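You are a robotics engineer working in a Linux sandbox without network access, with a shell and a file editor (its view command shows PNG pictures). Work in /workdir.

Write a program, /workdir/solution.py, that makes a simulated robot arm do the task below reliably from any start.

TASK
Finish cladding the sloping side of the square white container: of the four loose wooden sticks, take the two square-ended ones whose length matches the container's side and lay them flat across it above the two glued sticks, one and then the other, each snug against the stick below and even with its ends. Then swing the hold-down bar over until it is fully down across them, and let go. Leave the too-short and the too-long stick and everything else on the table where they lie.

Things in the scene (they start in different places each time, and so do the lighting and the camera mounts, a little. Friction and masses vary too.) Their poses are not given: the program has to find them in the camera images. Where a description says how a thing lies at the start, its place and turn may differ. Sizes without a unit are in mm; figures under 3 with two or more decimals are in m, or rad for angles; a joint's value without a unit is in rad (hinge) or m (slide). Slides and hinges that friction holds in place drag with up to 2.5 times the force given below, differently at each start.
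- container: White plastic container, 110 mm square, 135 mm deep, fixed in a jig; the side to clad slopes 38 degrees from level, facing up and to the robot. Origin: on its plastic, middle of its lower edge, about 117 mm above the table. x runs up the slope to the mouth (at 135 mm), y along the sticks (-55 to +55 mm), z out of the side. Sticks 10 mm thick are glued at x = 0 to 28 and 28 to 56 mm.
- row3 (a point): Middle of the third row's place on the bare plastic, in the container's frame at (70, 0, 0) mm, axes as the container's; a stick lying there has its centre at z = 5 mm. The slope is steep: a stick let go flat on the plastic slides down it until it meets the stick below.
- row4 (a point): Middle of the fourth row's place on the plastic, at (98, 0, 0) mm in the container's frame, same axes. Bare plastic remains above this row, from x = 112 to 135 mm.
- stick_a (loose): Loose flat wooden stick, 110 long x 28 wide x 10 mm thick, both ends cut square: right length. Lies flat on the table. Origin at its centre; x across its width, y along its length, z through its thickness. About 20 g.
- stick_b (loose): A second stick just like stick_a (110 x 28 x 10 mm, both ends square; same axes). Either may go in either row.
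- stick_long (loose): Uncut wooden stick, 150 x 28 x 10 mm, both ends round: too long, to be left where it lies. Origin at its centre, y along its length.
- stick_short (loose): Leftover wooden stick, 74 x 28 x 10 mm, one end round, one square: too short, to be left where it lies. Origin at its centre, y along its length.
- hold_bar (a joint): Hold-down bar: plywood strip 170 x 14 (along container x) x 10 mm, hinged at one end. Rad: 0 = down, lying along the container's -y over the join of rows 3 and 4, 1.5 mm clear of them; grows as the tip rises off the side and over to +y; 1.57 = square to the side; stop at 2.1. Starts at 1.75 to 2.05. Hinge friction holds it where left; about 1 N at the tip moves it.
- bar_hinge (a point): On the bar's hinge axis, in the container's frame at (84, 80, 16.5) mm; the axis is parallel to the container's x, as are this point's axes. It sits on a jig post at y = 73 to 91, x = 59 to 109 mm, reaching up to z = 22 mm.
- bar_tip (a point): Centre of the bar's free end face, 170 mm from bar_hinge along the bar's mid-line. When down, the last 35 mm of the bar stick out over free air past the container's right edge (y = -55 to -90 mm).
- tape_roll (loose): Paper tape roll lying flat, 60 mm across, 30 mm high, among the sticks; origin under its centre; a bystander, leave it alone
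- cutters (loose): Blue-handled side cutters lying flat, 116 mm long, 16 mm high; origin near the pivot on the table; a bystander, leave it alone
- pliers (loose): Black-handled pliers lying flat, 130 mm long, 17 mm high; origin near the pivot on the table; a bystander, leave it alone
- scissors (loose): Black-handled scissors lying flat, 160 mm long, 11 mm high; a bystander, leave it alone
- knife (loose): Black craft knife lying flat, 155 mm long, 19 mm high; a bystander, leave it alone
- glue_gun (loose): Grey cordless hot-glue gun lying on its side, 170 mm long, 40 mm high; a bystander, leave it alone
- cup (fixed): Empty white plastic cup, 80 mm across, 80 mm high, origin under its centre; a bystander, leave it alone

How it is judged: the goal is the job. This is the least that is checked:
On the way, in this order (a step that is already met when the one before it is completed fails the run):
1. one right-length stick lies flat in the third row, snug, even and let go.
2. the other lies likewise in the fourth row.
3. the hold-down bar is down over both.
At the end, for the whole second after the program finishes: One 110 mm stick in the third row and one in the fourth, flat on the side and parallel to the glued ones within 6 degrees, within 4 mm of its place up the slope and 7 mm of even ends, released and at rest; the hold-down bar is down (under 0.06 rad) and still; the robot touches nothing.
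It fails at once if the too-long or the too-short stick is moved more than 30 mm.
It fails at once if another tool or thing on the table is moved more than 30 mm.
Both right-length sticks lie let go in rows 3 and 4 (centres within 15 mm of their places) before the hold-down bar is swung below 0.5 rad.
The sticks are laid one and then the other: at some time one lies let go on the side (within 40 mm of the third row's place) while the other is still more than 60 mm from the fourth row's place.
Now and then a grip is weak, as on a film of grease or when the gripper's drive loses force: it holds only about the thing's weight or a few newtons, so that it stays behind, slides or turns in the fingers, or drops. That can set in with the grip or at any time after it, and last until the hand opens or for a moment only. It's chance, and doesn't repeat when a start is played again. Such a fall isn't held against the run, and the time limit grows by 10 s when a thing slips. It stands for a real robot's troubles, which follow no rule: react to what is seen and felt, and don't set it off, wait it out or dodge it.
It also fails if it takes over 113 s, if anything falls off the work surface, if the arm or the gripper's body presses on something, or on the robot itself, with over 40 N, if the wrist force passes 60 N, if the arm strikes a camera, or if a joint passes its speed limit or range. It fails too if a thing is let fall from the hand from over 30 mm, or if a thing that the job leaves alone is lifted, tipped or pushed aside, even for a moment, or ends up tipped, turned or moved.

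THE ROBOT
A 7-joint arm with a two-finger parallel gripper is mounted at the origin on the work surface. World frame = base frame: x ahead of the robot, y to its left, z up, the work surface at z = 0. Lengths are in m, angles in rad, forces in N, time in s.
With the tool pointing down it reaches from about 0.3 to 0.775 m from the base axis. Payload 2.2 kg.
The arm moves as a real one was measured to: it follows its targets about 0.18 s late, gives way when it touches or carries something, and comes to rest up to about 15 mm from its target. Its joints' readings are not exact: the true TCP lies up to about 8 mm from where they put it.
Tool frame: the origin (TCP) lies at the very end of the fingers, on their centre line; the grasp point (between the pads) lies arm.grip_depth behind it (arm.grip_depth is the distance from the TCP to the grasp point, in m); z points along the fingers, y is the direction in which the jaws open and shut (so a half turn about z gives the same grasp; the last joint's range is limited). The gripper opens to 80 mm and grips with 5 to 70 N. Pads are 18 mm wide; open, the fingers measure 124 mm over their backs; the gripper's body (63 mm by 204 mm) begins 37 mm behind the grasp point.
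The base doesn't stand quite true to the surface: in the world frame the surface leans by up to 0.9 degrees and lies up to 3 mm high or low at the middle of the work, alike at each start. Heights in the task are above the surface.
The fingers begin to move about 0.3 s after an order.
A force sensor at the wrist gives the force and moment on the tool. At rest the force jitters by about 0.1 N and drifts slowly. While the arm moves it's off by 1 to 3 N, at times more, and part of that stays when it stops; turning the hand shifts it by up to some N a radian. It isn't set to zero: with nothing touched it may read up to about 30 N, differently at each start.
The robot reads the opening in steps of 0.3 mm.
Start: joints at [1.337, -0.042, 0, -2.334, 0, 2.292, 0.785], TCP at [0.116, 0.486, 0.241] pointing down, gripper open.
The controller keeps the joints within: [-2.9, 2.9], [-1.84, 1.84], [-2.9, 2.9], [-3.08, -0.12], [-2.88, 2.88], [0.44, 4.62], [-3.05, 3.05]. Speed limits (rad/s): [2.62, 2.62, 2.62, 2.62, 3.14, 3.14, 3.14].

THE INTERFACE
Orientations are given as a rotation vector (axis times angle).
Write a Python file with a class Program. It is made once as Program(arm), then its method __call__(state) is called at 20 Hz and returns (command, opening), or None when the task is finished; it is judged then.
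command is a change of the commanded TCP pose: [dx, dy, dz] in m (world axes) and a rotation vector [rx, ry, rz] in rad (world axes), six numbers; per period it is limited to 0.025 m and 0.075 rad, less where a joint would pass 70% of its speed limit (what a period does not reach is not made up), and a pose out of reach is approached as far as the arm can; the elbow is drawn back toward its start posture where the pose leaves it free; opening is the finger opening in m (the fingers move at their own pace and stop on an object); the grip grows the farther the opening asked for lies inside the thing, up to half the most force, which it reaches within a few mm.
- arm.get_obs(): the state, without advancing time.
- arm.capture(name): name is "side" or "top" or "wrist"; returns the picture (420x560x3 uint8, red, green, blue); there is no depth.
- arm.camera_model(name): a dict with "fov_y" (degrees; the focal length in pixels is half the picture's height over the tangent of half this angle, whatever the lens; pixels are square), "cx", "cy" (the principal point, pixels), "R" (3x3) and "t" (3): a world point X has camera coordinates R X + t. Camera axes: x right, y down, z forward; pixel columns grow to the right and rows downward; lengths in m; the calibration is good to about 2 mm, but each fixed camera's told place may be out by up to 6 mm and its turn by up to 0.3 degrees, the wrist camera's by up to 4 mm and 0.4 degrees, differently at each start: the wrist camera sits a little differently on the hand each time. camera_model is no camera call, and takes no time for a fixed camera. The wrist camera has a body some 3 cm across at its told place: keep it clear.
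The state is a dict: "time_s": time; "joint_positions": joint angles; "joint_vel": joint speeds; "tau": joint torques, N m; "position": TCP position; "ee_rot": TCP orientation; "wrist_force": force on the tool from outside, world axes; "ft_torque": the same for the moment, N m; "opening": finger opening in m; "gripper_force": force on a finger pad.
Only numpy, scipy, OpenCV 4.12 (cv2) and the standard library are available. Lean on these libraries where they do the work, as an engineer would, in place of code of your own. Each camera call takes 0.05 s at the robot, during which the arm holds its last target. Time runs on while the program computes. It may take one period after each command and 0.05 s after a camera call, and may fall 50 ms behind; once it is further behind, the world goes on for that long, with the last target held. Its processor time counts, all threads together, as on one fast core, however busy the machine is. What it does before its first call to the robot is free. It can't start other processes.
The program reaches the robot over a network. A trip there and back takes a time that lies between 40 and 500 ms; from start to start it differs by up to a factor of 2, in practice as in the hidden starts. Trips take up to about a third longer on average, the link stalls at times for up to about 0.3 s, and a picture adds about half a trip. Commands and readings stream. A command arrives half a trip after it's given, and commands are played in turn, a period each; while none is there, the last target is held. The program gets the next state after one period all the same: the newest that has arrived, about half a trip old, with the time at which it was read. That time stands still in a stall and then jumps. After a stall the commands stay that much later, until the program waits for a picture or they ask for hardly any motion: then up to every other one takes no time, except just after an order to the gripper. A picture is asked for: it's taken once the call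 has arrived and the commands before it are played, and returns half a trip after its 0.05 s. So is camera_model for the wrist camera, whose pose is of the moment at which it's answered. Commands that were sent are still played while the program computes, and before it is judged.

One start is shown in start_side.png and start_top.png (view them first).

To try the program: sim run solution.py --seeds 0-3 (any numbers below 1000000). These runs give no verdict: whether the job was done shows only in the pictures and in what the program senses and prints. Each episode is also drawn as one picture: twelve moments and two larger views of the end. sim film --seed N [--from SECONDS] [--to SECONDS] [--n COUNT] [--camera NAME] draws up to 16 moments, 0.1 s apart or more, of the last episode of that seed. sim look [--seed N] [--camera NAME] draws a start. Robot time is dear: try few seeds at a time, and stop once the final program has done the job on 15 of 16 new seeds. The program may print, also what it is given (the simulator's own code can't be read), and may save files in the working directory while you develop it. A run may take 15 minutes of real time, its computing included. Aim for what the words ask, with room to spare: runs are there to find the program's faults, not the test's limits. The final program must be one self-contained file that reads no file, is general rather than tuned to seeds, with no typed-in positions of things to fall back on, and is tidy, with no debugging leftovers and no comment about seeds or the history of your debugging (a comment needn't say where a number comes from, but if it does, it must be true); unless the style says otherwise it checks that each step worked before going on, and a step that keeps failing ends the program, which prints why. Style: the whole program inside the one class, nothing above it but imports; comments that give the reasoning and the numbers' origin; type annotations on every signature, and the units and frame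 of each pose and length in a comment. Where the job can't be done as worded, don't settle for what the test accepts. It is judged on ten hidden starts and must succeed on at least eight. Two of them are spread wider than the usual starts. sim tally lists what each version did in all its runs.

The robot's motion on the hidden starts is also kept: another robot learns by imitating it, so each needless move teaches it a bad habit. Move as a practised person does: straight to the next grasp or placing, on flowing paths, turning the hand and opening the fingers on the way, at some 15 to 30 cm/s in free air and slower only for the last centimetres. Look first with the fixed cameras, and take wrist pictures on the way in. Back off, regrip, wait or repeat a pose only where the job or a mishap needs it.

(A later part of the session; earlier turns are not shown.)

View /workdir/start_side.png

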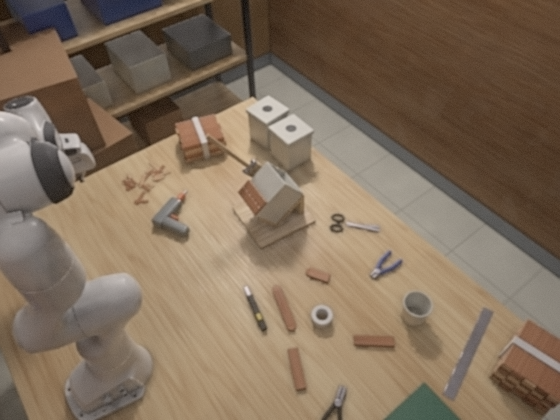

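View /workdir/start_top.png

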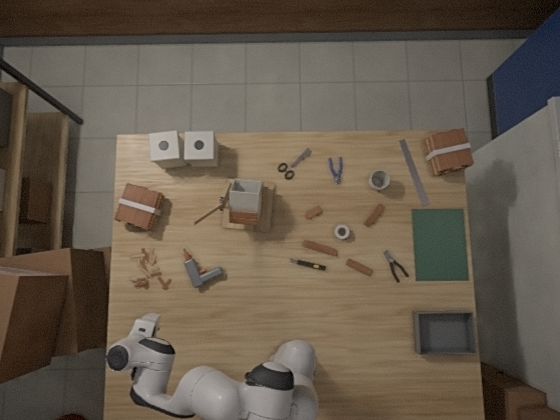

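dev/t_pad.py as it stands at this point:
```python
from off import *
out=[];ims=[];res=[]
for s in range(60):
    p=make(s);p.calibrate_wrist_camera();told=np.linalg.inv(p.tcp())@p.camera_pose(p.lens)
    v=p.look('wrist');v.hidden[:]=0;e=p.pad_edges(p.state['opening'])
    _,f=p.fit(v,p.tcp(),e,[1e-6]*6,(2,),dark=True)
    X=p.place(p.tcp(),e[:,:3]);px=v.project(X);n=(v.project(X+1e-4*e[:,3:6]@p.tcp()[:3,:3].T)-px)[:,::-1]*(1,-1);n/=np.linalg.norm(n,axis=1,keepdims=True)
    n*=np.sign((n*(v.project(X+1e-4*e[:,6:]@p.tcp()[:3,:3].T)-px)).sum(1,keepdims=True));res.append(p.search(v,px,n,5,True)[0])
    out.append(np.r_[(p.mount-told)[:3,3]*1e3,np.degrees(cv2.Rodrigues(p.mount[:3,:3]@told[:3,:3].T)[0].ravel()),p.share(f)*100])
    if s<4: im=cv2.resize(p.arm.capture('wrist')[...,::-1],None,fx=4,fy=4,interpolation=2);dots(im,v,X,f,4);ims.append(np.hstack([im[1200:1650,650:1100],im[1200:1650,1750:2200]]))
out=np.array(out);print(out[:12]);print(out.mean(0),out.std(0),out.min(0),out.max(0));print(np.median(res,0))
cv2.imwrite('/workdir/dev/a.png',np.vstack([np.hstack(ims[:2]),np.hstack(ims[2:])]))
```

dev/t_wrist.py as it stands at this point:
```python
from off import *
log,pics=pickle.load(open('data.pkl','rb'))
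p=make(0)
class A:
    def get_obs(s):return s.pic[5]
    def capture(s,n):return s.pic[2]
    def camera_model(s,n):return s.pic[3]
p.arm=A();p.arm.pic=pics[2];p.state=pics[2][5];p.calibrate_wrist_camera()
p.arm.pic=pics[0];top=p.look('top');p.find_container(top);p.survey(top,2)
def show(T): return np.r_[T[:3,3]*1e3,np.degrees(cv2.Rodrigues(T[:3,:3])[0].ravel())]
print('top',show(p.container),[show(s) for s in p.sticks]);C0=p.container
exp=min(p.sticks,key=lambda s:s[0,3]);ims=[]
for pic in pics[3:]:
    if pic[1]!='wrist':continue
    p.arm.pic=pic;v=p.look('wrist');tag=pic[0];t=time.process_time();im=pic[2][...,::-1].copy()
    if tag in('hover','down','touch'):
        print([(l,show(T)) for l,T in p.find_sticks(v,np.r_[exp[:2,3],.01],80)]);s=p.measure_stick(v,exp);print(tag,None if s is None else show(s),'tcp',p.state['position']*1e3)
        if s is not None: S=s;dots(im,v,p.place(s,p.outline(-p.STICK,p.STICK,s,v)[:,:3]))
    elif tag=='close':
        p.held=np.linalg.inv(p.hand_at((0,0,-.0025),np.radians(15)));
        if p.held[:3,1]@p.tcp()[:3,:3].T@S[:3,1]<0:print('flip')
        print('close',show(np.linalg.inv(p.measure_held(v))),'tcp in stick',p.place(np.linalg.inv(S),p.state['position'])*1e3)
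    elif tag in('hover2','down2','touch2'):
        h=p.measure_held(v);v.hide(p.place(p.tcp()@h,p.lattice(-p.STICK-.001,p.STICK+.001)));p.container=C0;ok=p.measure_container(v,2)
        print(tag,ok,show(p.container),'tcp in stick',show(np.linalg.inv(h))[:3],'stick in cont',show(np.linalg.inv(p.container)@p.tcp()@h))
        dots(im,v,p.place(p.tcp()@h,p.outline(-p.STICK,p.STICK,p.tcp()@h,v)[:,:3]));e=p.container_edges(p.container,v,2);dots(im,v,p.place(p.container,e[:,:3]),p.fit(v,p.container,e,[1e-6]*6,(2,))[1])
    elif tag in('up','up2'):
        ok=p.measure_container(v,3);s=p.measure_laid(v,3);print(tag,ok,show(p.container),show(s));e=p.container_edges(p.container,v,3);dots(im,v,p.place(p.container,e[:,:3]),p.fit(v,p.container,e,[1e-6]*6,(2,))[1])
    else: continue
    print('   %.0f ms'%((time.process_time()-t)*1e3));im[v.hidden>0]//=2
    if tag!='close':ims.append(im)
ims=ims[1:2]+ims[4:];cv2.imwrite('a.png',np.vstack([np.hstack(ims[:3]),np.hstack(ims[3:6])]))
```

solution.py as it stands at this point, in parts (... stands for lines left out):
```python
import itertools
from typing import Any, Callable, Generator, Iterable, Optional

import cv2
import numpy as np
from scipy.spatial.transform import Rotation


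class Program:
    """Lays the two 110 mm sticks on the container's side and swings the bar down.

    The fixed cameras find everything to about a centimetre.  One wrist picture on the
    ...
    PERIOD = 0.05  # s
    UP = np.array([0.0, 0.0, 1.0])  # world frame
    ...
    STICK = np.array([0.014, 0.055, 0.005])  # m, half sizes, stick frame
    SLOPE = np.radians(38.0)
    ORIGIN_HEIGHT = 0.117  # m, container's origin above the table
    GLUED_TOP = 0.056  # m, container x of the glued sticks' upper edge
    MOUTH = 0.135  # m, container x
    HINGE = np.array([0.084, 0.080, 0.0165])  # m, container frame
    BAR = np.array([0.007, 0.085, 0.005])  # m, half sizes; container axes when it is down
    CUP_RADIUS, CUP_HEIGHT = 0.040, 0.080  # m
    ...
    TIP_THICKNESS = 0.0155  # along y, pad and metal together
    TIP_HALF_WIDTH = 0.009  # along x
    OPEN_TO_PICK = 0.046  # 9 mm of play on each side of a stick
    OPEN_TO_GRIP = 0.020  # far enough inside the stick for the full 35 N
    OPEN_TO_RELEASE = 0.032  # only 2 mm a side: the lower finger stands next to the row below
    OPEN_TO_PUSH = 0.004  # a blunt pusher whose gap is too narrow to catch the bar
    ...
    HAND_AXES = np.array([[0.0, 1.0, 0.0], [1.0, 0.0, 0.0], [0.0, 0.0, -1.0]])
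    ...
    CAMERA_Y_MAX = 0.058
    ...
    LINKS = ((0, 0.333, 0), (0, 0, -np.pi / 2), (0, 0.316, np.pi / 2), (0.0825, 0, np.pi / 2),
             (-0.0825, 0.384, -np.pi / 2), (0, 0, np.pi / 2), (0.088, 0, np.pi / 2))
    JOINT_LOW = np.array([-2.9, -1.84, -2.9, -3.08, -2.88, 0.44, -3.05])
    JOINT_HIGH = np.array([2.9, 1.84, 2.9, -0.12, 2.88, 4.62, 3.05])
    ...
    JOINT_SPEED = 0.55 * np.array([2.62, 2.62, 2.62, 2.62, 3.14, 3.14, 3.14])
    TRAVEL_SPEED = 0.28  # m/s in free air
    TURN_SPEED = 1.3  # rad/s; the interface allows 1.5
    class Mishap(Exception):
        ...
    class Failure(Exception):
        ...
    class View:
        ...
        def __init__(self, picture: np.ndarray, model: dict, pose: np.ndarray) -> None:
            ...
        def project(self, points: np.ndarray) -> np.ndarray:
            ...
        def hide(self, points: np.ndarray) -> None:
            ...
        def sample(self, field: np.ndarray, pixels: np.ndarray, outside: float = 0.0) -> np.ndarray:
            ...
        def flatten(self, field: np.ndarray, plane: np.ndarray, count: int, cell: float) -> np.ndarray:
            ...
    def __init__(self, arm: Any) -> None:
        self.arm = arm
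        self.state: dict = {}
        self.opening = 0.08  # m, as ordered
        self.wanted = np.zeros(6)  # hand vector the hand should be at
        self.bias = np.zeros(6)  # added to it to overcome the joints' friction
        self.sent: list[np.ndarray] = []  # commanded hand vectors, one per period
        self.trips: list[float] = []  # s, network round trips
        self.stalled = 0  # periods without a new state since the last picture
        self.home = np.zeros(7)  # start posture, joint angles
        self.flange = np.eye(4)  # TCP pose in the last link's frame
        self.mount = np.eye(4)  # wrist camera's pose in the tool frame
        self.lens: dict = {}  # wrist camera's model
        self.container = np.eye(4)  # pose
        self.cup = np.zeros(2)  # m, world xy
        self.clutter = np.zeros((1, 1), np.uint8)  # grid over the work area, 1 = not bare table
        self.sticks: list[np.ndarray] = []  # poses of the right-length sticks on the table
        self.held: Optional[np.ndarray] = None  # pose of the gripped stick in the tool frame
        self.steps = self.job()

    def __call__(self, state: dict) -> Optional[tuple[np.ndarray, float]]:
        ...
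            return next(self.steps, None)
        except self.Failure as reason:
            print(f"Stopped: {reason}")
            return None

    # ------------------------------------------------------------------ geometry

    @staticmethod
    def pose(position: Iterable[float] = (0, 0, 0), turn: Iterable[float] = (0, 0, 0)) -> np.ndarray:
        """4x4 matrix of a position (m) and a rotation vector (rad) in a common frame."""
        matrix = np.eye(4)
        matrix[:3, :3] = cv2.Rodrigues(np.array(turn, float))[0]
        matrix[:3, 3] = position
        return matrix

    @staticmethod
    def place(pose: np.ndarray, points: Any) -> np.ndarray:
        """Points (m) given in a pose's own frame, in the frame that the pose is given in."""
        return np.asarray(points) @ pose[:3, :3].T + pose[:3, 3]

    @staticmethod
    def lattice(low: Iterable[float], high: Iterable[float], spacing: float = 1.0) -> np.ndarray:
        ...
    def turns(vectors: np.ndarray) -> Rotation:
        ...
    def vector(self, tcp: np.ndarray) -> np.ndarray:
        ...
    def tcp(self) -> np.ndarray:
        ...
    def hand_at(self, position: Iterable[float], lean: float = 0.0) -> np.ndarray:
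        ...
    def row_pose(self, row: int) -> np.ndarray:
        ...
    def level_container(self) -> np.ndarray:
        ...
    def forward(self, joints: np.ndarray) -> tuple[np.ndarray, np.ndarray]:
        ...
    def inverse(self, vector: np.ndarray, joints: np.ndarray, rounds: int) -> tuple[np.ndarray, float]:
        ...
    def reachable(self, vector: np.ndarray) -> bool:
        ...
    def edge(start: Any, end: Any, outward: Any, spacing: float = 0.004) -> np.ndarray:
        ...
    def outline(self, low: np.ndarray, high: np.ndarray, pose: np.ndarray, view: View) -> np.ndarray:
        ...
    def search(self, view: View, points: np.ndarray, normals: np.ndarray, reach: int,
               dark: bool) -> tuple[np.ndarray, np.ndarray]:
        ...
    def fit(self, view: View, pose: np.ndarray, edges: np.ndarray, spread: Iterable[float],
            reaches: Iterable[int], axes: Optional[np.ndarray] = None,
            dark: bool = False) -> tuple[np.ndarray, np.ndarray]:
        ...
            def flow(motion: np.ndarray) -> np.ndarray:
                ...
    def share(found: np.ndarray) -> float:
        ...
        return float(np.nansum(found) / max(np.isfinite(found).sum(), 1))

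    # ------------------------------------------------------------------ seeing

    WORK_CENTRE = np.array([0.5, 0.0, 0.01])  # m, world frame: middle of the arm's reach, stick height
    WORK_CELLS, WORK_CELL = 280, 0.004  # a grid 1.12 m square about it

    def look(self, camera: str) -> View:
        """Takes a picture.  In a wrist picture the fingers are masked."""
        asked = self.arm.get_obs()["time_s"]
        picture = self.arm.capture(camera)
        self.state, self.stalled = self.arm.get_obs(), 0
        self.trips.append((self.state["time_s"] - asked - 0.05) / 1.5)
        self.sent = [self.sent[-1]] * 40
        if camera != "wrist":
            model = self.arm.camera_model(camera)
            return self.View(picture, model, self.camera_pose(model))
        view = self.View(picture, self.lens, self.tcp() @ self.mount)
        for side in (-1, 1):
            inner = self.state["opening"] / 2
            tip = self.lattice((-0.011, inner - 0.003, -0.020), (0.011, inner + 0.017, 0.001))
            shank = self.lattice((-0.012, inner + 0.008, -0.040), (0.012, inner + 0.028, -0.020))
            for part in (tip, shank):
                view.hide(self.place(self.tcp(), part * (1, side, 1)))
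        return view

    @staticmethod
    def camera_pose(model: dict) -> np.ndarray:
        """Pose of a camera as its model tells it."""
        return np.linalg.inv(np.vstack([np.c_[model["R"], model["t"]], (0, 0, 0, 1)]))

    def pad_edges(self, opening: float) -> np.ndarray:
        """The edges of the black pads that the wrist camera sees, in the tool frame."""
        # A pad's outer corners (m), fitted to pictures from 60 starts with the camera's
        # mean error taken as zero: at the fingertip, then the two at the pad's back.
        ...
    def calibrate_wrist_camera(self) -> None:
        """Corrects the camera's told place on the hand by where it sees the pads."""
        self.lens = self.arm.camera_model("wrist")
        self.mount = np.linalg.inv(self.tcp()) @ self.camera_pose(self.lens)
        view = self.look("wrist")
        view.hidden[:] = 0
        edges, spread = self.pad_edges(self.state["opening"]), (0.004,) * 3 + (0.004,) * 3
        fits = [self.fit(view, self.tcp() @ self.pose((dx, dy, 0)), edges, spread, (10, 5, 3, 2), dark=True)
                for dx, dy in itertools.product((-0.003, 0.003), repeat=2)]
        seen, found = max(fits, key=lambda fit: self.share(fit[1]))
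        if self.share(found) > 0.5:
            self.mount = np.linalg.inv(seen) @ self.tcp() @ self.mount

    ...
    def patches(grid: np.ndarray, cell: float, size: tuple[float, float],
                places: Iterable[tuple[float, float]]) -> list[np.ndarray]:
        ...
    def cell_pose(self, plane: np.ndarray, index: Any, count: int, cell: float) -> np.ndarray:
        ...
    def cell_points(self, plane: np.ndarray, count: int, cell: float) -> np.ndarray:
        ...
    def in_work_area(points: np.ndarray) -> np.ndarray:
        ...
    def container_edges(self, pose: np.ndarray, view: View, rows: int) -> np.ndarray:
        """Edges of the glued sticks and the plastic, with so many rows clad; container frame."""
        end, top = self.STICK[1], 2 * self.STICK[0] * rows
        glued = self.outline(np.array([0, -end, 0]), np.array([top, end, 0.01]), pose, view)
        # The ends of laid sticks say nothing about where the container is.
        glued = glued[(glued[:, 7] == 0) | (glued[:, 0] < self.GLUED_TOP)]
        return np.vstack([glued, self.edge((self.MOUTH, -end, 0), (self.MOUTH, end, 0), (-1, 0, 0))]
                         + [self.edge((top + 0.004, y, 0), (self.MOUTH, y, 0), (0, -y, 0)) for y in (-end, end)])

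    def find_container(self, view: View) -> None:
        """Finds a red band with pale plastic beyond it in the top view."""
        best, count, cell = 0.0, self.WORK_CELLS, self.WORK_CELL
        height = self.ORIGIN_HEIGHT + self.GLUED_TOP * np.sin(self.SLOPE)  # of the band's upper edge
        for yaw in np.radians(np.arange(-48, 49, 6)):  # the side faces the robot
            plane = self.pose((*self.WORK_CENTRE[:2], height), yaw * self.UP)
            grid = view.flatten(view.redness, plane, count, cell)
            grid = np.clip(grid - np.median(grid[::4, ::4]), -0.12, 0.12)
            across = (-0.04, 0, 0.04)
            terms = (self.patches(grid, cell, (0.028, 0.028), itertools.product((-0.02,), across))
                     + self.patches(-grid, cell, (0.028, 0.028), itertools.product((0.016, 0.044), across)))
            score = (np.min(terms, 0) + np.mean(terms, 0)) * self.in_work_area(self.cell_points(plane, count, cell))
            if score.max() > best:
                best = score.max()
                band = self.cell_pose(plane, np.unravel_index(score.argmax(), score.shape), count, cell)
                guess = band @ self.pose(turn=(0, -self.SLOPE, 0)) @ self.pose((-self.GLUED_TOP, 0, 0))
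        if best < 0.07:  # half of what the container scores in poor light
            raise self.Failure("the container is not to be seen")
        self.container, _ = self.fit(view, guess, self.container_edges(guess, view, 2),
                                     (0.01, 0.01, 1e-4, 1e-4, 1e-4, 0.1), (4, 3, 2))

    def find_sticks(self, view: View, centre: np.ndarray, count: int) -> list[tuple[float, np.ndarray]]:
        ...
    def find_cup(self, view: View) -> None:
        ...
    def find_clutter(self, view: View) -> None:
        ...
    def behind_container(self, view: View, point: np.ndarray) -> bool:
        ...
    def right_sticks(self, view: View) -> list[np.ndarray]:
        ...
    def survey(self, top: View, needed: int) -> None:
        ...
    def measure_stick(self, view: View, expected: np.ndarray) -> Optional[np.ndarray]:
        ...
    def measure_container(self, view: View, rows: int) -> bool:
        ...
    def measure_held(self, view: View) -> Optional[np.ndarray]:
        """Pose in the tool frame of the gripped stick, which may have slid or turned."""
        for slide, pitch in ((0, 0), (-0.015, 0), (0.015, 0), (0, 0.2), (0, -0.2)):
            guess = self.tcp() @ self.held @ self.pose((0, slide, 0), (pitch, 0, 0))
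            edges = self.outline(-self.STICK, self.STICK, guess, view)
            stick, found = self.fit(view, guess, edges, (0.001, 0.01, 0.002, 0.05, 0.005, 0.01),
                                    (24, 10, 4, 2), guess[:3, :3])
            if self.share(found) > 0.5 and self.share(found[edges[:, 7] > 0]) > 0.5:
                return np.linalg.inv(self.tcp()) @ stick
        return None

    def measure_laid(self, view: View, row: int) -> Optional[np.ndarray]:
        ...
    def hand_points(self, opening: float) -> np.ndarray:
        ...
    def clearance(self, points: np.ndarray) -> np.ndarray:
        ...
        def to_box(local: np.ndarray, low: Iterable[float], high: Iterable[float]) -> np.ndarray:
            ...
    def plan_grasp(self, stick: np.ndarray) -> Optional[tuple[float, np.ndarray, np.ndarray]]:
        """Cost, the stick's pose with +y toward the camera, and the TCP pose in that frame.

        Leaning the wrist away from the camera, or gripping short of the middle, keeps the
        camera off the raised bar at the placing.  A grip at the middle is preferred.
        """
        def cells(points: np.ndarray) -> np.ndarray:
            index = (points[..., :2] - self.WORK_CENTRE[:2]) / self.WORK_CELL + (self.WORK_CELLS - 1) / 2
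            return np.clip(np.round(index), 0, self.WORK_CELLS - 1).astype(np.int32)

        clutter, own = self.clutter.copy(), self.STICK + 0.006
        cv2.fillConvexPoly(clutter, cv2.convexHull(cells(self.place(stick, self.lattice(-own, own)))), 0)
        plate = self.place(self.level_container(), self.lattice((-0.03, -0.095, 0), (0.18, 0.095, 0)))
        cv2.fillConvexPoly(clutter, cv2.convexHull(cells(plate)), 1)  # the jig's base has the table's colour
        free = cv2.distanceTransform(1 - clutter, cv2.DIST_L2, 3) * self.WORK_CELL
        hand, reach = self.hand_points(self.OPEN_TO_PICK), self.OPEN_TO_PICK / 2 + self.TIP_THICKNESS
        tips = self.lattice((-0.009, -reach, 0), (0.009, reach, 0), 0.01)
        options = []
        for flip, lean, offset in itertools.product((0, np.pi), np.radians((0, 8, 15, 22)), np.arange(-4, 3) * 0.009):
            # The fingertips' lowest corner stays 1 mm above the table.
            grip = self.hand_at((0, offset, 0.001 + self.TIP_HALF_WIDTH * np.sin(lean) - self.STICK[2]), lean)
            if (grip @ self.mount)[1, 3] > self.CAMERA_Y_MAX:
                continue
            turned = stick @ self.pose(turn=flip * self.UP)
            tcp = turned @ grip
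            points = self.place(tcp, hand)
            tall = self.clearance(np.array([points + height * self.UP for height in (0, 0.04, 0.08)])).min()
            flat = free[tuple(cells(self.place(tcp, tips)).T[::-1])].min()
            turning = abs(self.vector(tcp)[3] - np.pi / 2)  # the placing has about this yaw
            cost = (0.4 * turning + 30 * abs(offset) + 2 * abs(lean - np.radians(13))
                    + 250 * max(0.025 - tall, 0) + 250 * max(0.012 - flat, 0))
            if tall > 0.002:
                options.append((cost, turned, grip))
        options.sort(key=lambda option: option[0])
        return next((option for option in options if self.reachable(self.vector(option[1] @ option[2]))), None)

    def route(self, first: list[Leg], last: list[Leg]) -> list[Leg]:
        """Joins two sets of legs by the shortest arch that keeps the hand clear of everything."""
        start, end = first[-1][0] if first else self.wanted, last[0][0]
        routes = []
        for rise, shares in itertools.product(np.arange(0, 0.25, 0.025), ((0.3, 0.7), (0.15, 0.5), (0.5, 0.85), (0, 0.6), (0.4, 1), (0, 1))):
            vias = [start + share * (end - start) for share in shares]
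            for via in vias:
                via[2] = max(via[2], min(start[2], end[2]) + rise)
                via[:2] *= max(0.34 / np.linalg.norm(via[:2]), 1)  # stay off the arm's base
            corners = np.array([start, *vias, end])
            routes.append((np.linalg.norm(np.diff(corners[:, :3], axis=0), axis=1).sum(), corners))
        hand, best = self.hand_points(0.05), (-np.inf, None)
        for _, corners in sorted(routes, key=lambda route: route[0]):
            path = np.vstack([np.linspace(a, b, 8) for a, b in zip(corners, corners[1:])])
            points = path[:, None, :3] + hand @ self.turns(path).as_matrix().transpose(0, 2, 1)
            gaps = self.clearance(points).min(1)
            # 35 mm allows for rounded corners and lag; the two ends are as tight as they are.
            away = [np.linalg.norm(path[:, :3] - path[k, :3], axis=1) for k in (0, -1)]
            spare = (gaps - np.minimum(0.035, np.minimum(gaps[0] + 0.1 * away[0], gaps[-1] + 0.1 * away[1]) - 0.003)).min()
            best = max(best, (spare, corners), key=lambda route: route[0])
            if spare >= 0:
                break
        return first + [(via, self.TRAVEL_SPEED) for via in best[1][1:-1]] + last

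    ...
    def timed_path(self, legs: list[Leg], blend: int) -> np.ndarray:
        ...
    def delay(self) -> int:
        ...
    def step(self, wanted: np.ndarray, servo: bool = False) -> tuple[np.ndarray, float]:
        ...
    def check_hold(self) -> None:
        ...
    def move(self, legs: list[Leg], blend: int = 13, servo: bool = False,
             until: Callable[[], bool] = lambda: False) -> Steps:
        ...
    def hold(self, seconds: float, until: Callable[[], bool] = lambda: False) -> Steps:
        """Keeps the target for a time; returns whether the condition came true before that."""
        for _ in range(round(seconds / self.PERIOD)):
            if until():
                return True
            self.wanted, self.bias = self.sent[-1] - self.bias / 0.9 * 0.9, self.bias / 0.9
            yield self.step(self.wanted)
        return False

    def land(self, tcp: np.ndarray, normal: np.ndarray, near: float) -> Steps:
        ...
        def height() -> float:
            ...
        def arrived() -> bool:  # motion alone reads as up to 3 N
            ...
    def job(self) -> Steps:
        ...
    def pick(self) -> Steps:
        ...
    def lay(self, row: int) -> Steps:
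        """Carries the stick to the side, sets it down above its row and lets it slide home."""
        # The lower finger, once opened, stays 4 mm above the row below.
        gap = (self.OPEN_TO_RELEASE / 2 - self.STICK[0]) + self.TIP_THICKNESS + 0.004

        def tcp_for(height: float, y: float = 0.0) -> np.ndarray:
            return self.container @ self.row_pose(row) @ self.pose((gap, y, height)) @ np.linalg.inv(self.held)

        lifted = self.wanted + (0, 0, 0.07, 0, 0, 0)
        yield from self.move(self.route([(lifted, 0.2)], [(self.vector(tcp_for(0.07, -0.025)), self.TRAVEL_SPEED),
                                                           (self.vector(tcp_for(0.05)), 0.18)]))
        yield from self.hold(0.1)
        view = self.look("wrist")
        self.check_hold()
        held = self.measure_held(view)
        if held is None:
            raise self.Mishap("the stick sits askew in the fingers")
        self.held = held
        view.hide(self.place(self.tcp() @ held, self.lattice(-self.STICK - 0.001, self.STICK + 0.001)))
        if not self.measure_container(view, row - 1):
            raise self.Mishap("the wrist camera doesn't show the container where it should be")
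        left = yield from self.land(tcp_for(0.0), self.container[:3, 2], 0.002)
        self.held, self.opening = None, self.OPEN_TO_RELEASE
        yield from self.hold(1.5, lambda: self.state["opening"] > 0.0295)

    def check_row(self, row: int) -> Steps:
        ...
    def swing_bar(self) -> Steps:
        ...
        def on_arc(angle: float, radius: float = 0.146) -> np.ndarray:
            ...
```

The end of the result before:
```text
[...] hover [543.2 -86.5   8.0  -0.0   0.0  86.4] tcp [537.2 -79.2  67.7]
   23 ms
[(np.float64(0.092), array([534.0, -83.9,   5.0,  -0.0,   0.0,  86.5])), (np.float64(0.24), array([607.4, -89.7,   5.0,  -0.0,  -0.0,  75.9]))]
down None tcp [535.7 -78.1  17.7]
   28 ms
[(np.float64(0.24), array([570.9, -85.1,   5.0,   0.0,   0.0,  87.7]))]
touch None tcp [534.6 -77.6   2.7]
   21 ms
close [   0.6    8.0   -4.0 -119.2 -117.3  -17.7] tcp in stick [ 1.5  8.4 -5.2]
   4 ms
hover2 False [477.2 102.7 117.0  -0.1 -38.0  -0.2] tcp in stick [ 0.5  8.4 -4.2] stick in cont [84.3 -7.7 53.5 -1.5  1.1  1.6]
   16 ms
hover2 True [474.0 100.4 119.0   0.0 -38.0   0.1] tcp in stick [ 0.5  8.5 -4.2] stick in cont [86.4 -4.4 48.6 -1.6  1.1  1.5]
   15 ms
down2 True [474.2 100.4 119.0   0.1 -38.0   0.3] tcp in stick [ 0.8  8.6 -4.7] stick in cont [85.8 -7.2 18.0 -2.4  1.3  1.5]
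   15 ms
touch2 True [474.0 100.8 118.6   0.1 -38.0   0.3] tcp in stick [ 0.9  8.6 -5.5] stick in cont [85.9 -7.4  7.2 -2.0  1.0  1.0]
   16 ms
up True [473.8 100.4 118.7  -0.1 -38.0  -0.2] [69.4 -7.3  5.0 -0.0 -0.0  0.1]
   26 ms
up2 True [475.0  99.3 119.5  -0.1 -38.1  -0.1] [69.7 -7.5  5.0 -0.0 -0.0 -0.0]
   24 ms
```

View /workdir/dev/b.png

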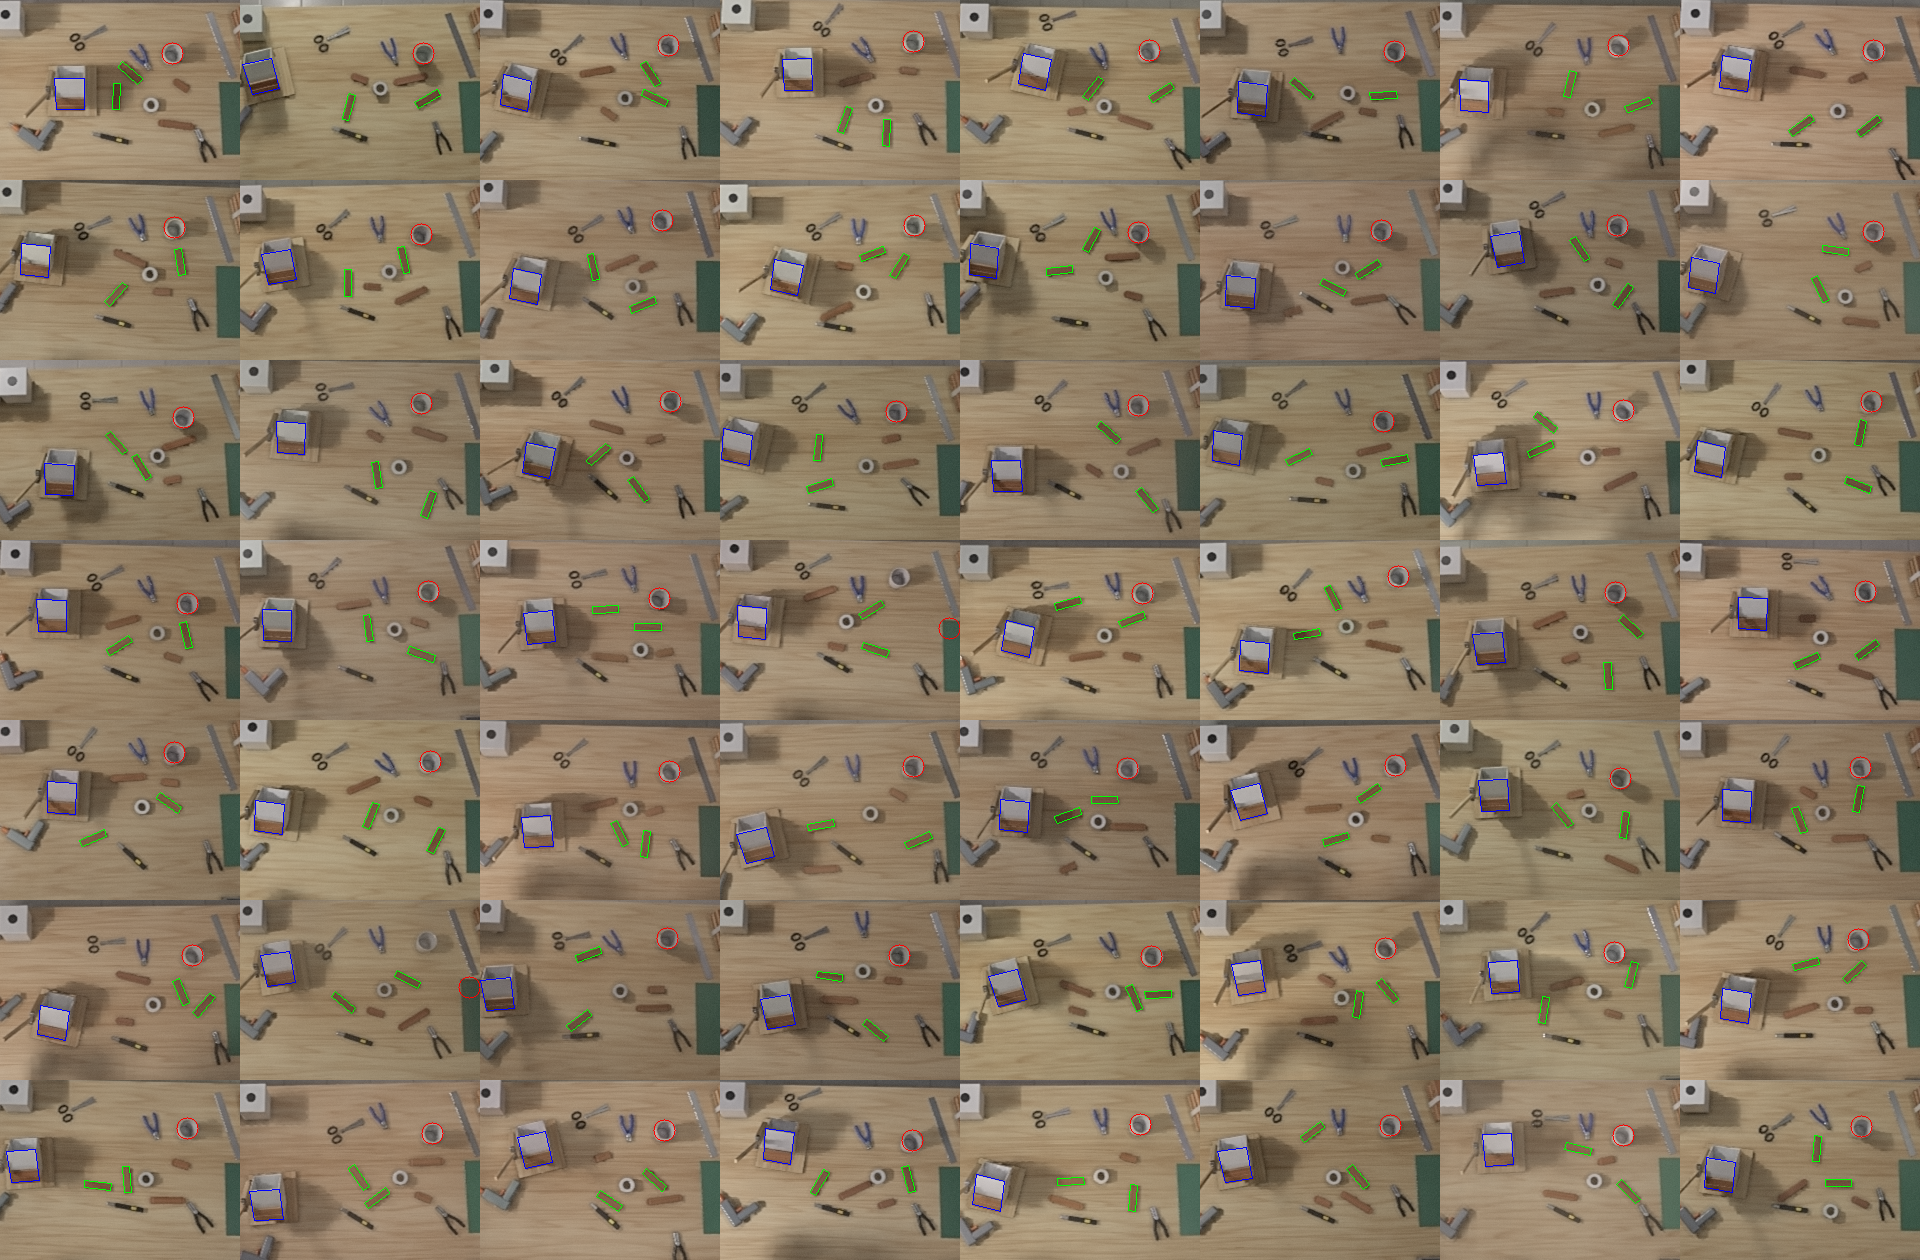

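```bash
cd /workdir; cat > dev/ed.py <<'E'
class Ed:
    def __enter__(s): s.s=open('/workdir/solution.py').read();return s
    def __exit__(s,t,*a):
        if t is None: open('/workdir/solution.py','w').write(s.s)
    def rep(s,a,b):
        assert s.s.count(a)==1,(s.s.count(a),a);s.s=s.s.replace(a,b)
    def cut(s,a,b,new):
        i=s.s.index(a);j=s.s.index(b,i) if b else len(s.s);s.s=s.s[:i]+new+s.s[j:]
E
python3 - <<'E'
import sys;sys.path.insert(0,'dev')
from ed import Ed
with Ed() as e:
    e.rep("0, 0.08)\n        ring","0, 0.08) * (grid > -0.15)  # not the green mat\n        ring")
    e.rep("from scipy.spatial","from scipy.interpolate import CubicHermiteSpline\nfrom scipy.spatial")
    e.cut("    def look(","    @staticmethod\n    def camera_pose",'''    def look(self, camera: str) -> View:
        """Takes a picture.  In a wrist picture the fingers are masked."""
        before = self.arm.get_obs()
        picture = self.arm.capture(camera)
        self.state, self.stalled = self.arm.get_obs(), 0
        self.trips.append((self.state["time_s"] - before["time_s"] - 0.05) / 1.5)
        self.sent = [self.sent[-1]] * 40
        if camera != "wrist":
            model = self.arm.camera_model(camera)
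            return self.View(picture, model, self.camera_pose(model))
        # The arm is still settling, and the picture is 0.05 s and half a trip older than the state.
        times = [before["time_s"], max(self.state["time_s"], before["time_s"] + 0.01)]
        joints = CubicHermiteSpline(times, *([before[key], self.state[key]] for key in ("joint_positions", "joint_vel")))
        self.pictured, _ = self.forward(joints(max(times[1] - 0.05 - np.median(self.trips) / 2, times[0])))
        view = self.View(picture, self.lens, self.pictured @ self.mount)
        inner = self.state["opening"] / 2
        tip = self.lattice((-0.011, inner - 0.003, -0.020), (0.011, inner + 0.017, 0.001))
        shank = self.lattice((-0.012, inner + 0.008, -0.040), (0.012, inner + 0.028, -0.020))
        for part, side in itertools.product((tip, shank), (-1, 1)):
            view.hide(self.place(self.pictured, part * (1, side, 1)))
        return view

''')
    e.rep("        self.lens: dict = {}","        self.pictured = np.eye(4)  # TCP pose at the last wrist picture\n        self.lens: dict = {}")
    e.rep("self.fit(view, self.tcp() @ self.pose((dx","self.fit(view, self.pictured @ self.pose((dx")
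    e.rep("np.linalg.inv(seen) @ self.tcp()","np.linalg.inv(seen) @ self.pictured")
    e.rep("guess = self.tcp() @ self.held","guess = self.pictured @ self.held")
    e.rep("return np.linalg.inv(self.tcp()) @ stick","return np.linalg.inv(self.pictured) @ stick")
    e.rep("self.place(self.tcp() @ held,","self.place(self.pictured @ held,")
    e.rep("np.arange(0, 0.25, 0.025)","np.arange(0, 0.36, 0.03)")
    e.rep("np.linspace(a, b, 8) for","np.linspace(a, b, int(np.linalg.norm((b - a)[:3]) / 0.03) + 3) for")
    e.rep('''            self.wanted, self.bias = self.sent[-1] - self.bias / 0.9 * 0.9, self.bias / 0.9
            yield self.step(self.wanted)''','''            self.sent.append(self.sent[-1])
            yield np.zeros(6), self.opening''')
    e.rep("            # The fingertips' lowest corner stays 1 mm above the table.\n","")
    e.rep("0.001 + self.TIP_HALF_WIDTH * np.sin(lean) - self.STICK[2]), lean)","0.002 - self.STICK[2]), lean)  # 2 mm off the table")
E
cat > dev/wrap.py <<'E'

import pickle, os, time
_Base = Program
def _show(T): return None if T is None else np.round(np.r_[T[:3,3]*1e3,np.degrees(cv2.Rodrigues(T[:3,:3])[0].ravel())],1).tolist()
class Program(_Base):
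    def __init__(s, arm):
        super().__init__(arm); s._log=[]; s._pics=[]; s._id=None
    def _p(s,*a): print('%.1f'%s.state['time_s'],*a)
    def __call__(s, st):
        try: r=super().__call__(st)
        except Exception:
            import traceback; print(traceback.format_exc()); r=None
        g=s.steps; names=[]
        while g is not None and getattr(g,'gi_frame',None): names.append(g.gi_frame.f_code.co_name); g=g.gi_yieldfrom
        s._log.append(dict(st,wanted=s.wanted.copy(),sent=s.sent[-1].copy(),tag='/'.join(names[1:]),op=s.opening,C=s.container.copy()))
        if r is None or st['time_s']>111:
            s._id=s._id or '%d'%(time.time()*1e3)
            pickle.dump((s._log,s._pics),open('/workdir/dev/logs/%s.pkl'%s._id,'wb'))
            if r is None: print('log',s._id,'trip %.2f'%np.median(s.trips))
        return r
    def look(s, c):
        cap=s.arm.capture; box=[]
        class A:
            def __getattr__(_,n): return getattr(arm,n)
            def capture(_,n): box.append(cap(n)); return box[0]
        arm=s.arm; s.arm=A(); v=super().look(c); s.arm=arm
        s._pics.append(dict(cam=c,img=box[0],state=s.state,matrix=v.matrix,eye=v.eye,hidden=v.hidden.copy(),pictured=s.pictured,mount=s.mount,C=s.container,held=s.held)); return v
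    def measure_stick(s,v,e,*a):
        r=super().measure_stick(v,e,*a); s._p('stick',_show(r),'d',None if r is None else _show(np.linalg.inv(e)@r)); return r
    def measure_held(s,v):
        r=super().measure_held(v); s._p('held',_show(np.linalg.inv(s.held))[:3],'change',None if r is None else _show(np.linalg.inv(s.held)@r)); return r
    def measure_container(s,v,n):
        c=s.container; r=super().measure_container(v,n); s._p('cont',r,_show(np.linalg.inv(c)@s.container)); return r
    def measure_laid(s,v,row,*a):
        r=super().measure_laid(v,row,*a); s._p('LAID',row,_show(r)); return r
    def land(s,tcp,n,*a,**k):
        t=s.state['time_s']; f=s.state['wrist_force']; r=yield from super().land(tcp,n,*a,**k)
        s._p('land %.1fs'%(s.state['time_s']-t),'err(tool)',_show(np.linalg.inv(tcp)@s.tcp()),'h %.1f F %.1f'%((s.state['position']-tcp[:3,3])@n*1e3,(s.state['wrist_force']-f)@n)); return r
E
cat > dev/go.sh <<'E'
cd /workdir; mkdir -p dev/logs; cat solution.py dev/wrap.py > dev/run.py; sim run dev/run.py --seeds $1
E
cat > dev/pics.py <<'E'
import sys,pickle,cv2,numpy as np,glob
f=f'/workdir/dev/logs/{sys.argv[1]}.pkl' if len(sys.argv)>1 else sorted(glob.glob('/workdir/dev/logs/*'))[-1]
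log,pics=pickle.load(open(f,'rb'));ims=[]
for p in pics[1:]:
    im=p['img'][...,::-1].copy();cv2.putText(im,'%.1f'%p['state']['time_s'],(5,20),0,.7,(0,255,0),2);ims.append(im)
while len(ims)%4:ims.append(ims[0]*0)
cv2.imwrite('/workdir/dev/a.png',cv2.resize(np.vstack([np.hstack(ims[i:i+4]) for i in range(0,len(ims),4)]),None,fx=.8,fy=.8,interpolation=3))
E
cd dev; python3 - <<'E'
s=open('t_wrist.py').read()
s=s.replace("    def get_obs(s):return s.pic[5]\n    def capture(s,n):return s.pic[2]","    k=4\n    def get_obs(s):k=s.k;s.k=4;return s.pic[k]\n    def capture(s,n):s.k=5;return s.pic[2]").replace("p.tcp()@h","p.pictured@h").replace("print([(l,show(T)) for l,T in p.find_sticks(v,np.r_[exp[:2,3],.01],80)]);","")
s=s.replace("ims=ims[1:2]+ims[4:]","ims=ims[4:]")
open('t_wrist.py','w').write(s)
E
python3 t_wrist.py
```

View /workdir/dev/a.png

```text
top [477.2 102.7 117.0  -0.1 -38.0  -0.2] [array([542.5, -82.6,   5.0,   0.0,  -0.0,  86.6]), array([ 642.2, -142.2,    5.0,    0.0,   -0.0,  136.3])]
hover [543.0 -85.9  11.4   0.1  -0.0  86.0] tcp [533.2 -77.6  71.3]
   13 ms
hover [543.0 -85.6   9.1  -0.1   0.1  86.1] tcp [537.2 -79.2  67.7]
   13 ms
down None tcp [535.7 -78.1  17.7]
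   16 ms
touch None tcp [534.6 -77.6   2.7]
   12 ms
close [   0.6    8.0   -4.0 -119.2 -117.3  -17.7] tcp in stick [ 0.6  8.1 -6.3]
   4 ms
hover2 False [477.2 102.7 117.0  -0.1 -38.0  -0.2] tcp in stick [ 0.5  8.4 -4.2] stick in cont [ 84.3 -10.2  59.3  -1.4   0.8   1.5]
   15 ms
hover2 True [474.0 100.4 119.0   0.0 -38.0   0.1] tcp in stick [ 0.5  8.5 -4.2] stick in cont [86.4 -4.4 48.6 -1.6  1.2  1.5]
   15 ms
down2 True [474.1 100.5 118.8   0.1 -38.0   0.3] tcp in stick [ 0.8  8.6 -4.7] stick in cont [85.8 -7.2 17.9 -2.4  1.3  1.5]
   15 ms
touch2 True [473.9 100.8 118.6   0.0 -38.0   0.3] tcp in stick [ 0.9  8.6 -5.5] stick in cont [86.0 -7.3  7.2 -2.0  1.0  1.0]
   16 ms
up True [473.7 100.5 119.3  -0.1 -38.0  -0.2] [69.4 -7.3  5.0 -0.0 -0.0  0.1]
   27 ms
up2 True [474.7  99.8 119.3  -0.1 -38.1  -0.1] [69.7 -7.5  5.0  0.0 -0.0 -0.0]
   26 ms
```

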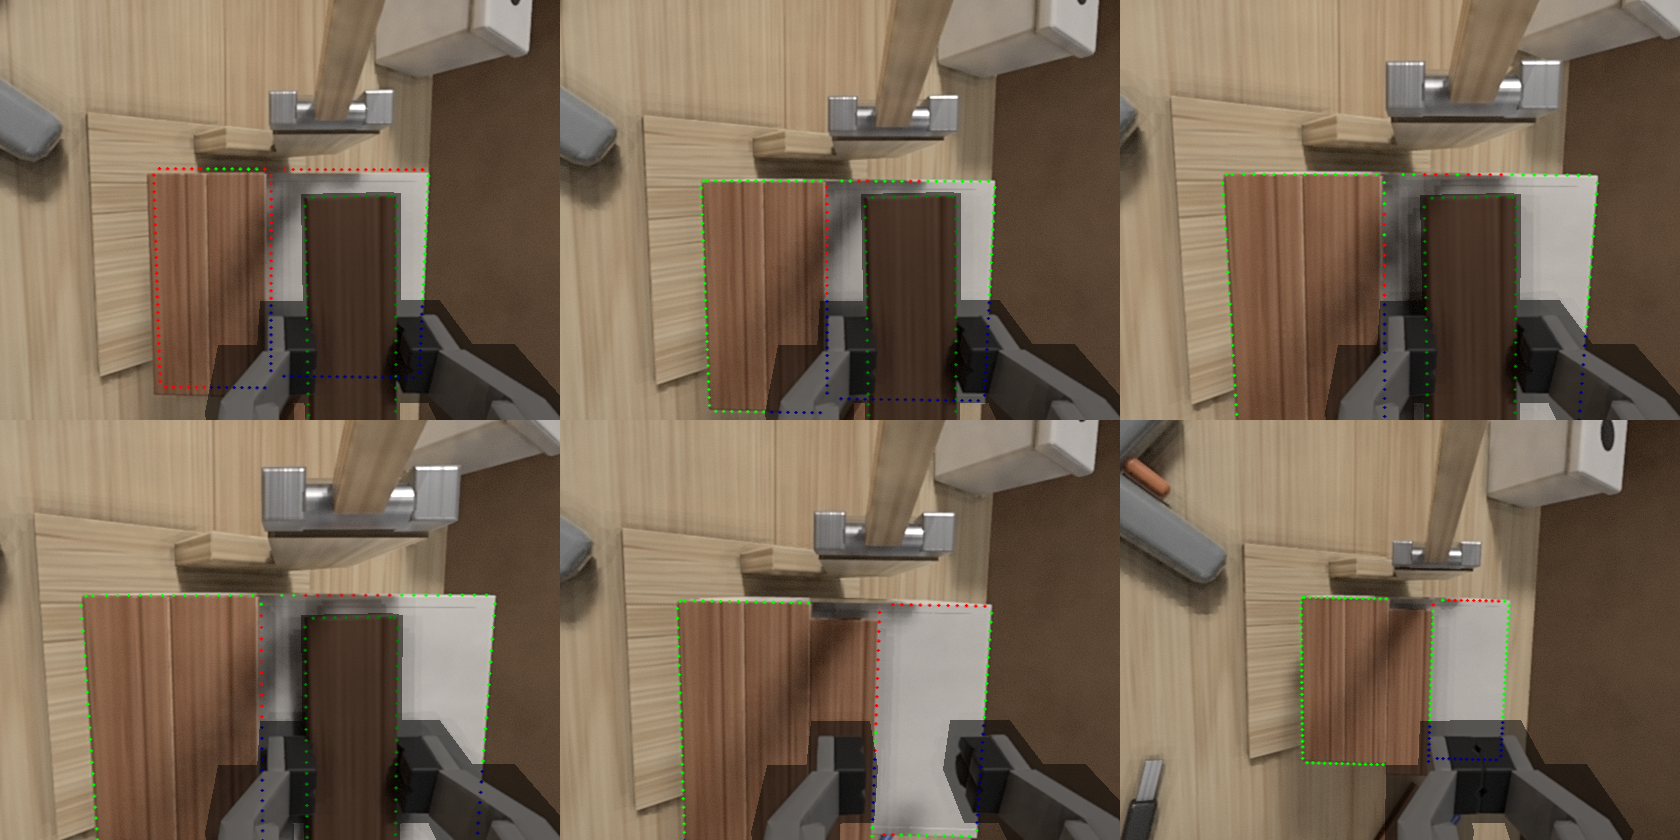

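```bash
cd /workdir; python3 - <<'E'
import sys;sys.path.insert(0,'dev')
from ed import Ed
with Ed() as e:
    e.rep("< 1.5))","< 2.5))")
    e.rep("times[1] - 0.05 - np.median","times[1] - 0.025 - np.median")
    e.rep("the picture is 0.05 s and half a trip older than the state","the picture is half its 0.05 s and half a trip older than the state")
    e.cut("        return np.vstack([glued, self.edge((self.MOUTH","\n    def find_container",'''        return np.vstack([glued, self.edge((self.MOUTH, -end, 0), (self.MOUTH, end, 0), (-1, 0, 0)),
                          self.edge((top + 0.004, -end, 0), (self.MOUTH, -end, 0), (0, 1, 0))])
''')
E
cd dev; cat >> t_wrist.py <<'E'
def resid(p,v,T,e):
    X=p.place(T,e[:,:3]);px=v.project(X);n=(v.project(X+1e-4*e[:,3:6]@T[:3,:3].T)-px)[:,::-1]*(1,-1);n/=np.linalg.norm(n,axis=1,keepdims=True)
    n*=np.sign((n*(v.project(X+1e-4*e[:,6:]@T[:3,:3].T)-px)).sum(1,keepdims=True));r,w=p.search(v,px,n,5,False)
    for k in np.unique(e[:,6:],axis=0):
        m=(e[:,6:]==k).all(1)&(w>.3)
        if m.any():print('   ',k,m.sum(),'%.1f'%np.median(r[m]),end='')
    print()
for pic in pics[8:]:
    if pic[1]=='wrist' and pic[0] in('hover2','down2','up','up2'):
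        p.arm.pic=pic;v=p.look('wrist');n=3 if 'up' in pic[0] else 2;p.measure_container(v,n);resid(p,v,p.container,p.container_edges(p.container,v,n))
E
python3 t_wrist.py | grep -v ms; bash go.sh 0; python3 pics.py
```

View /workdir/dev/a.png

```text
top [477.1 103.0 117.0  -0.2 -38.0  -0.7] [array([542.5, -82.6,   5.0,   0.0,  -0.0,  86.6]), array([ 642.2, -142.2,    5.0,    0.0,   -0.0,  136.3])]
hover [543.1 -85.5   9.4  -0.1   0.1  86.1] tcp [533.2 -77.6  71.3]
hover [543.0 -85.8   8.9  -0.1   0.1  86.2] tcp [537.2 -79.2  67.7]
down None tcp [535.7 -78.1  17.7]
touch None tcp [534.6 -77.6   2.7]
close [   0.6    8.0   -4.0 -119.2 -117.3  -17.7] tcp in stick [ 0.8  8.2 -6.0]
hover2 True [474.0 101.1 118.5  -0.1 -38.0  -0.2] tcp in stick [ 0.5  8.4 -4.2] stick in cont [86.0 -7.9 54.9 -1.4  0.9  1.5]
hover2 True [474.0 100.3 118.9  -0.0 -38.0  -0.2] tcp in stick [ 0.5  8.5 -4.2] stick in cont [86.5 -4.2 48.7 -1.5  1.1  1.7]
down2 True [474.0 100.6 118.8  -0.1 -38.0  -0.1] tcp in stick [ 0.8  8.6 -4.7] stick in cont [85.9 -6.8 17.9 -2.1  1.3  1.9]
touch2 True [473.9 101.0 118.6  -0.1 -38.0  -0.1] tcp in stick [ 0.9  8.6 -5.5] stick in cont [86.1 -7.1  7.2 -1.7  1.0  1.3]
up True [473.7 100.5 119.2  -0.1 -38.0  -0.2] [69.4 -7.3  5.0 -0.0 -0.0  0.2]
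up2 True [474.8  99.8 119.2  -0.1 -38.1  -0.3] [69.8 -7.4  5.0 -0.0 -0.0  0.1]
    [-1.0  0.0  0.0] 16 -0.1    [-1.0  0.0  1.0] 27 0.0    [ 0.0 -1.0  1.0] 7 -1.0    [0.0 1.0 1.0] 14 -1.2    [ 1.0  0.0 -1.0] 16 -2.9
    [-1.0  0.0  0.0] 14 -0.1    [-1.0  0.0  1.0] 27 0.0    [-1.0  1.0  0.0] 2 0.2    [ 0.0 -1.0  1.0] 7 -1.8    [ 0.0  1.0 -1.0] 14 -0.1    [ 1.0  0.0 -1.0] 14 -3.3
    [-1.0  0.0  0.0] 15 0.0    [-1.0  0.0  1.0] 23 -0.0    [-1.0  1.0  0.0] 2 0.1    [ 0.0  1.0 -1.0] 14 0.0    [ 1.0  0.0 -1.0] 12 -4.9
    [-1.0  0.0  0.0] 14 0.0    [-1.0  0.0  1.0] 26 -0.0    [-1.0  1.0  0.0] 2 -0.0    [ 0.0  1.0 -1.0] 14 0.2    [0.0 1.0 0.0] 9 -0.2    [1.0 0.0 1.0] 16 -1.5
    [-1.0  0.0  0.0] 20 -0.5    [-1.0  0.0  1.0] 27 -0.1    [-1.0  1.0  0.0] 2 0.1    [ 0.0 -1.0  1.0] 14 -0.6    [ 0.0  1.0 -1.0] 14 -0.1    [1.0 0.0 1.0] 18 -0.4
seed 0: ran (37.08 s, 0.34 s of it while the program computed)
  peaks (forces smoothed over 0.04 s; joint_speed as a share of its limit): {'wrist_N': 7.8, 'joint_speed': 0.71}
  printed:
    6.3 stick [543.0, -85.5, 8.4, -0.1, 0.1, 86.5] d [-3.3, -0.8, 3.4, 0.0, 0.1, -0.6]
    8.4 land 2.2s err(tool) [2.2, 0.2, -2.3, -0.1, -0.0, -0.5] h 2.8 F 0.6
    13.2 held [0.0, 0.2, -2.6] change [-0.5, 0.2, -0.8, -1.4, -0.0, -0.2]
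    13.2 cont True [-1.1, -2.9, 4.3, 0.3, -0.0, 0.4]
    14.3 land 1.2s err(tool) [-1.3, -1.6, -1.7, 0.5, -0.8, 0.2] h 1.2 F 0.4
    16.2 cont True [-0.4, -0.5, -4.3, -0.1, -0.1, -0.1]
    16.2 LAID 3 [69.8, 0.6, 5.0, -0.0, -0.0, 0.2]
    18.7 stick [645.3, -147.5, 10.8, 0.0, 0.0, -47.8] d [6.2, -1.7, 5.8, 0.0, 0.0, -4.4]
    20.6 land 1.9s err(tool) [1.6, 1.5, -2.3, 0.0, 0.0, -0.1] h 2.6 F -0.3
    24.5 held [0.0, 1.5, -2.3] change [0.1, -0.7, -1.6, 0.5, -0.0, -0.1]
    24.5 cont True [-0.5, -0.3, 2.4, 0.0, -0.0, 0.1]
    25.6 land 1.1s err(tool) [-0.5, -1.6, -1.6, 0.3, 0.2, 0.2] h 1.4 F -0.9
    27.6 cont True [0.5, 0.5, -1.2, -0.0, -0.0, -0.0]
    27.6 LAID 4 [97.4, -1.6, 5.0, -0.0, -0.0, 0.1]
    log 1799221972559 trip 0.19
seed 0 drawn, picture: /workdir/pics/film_4_0.png
1 run
```

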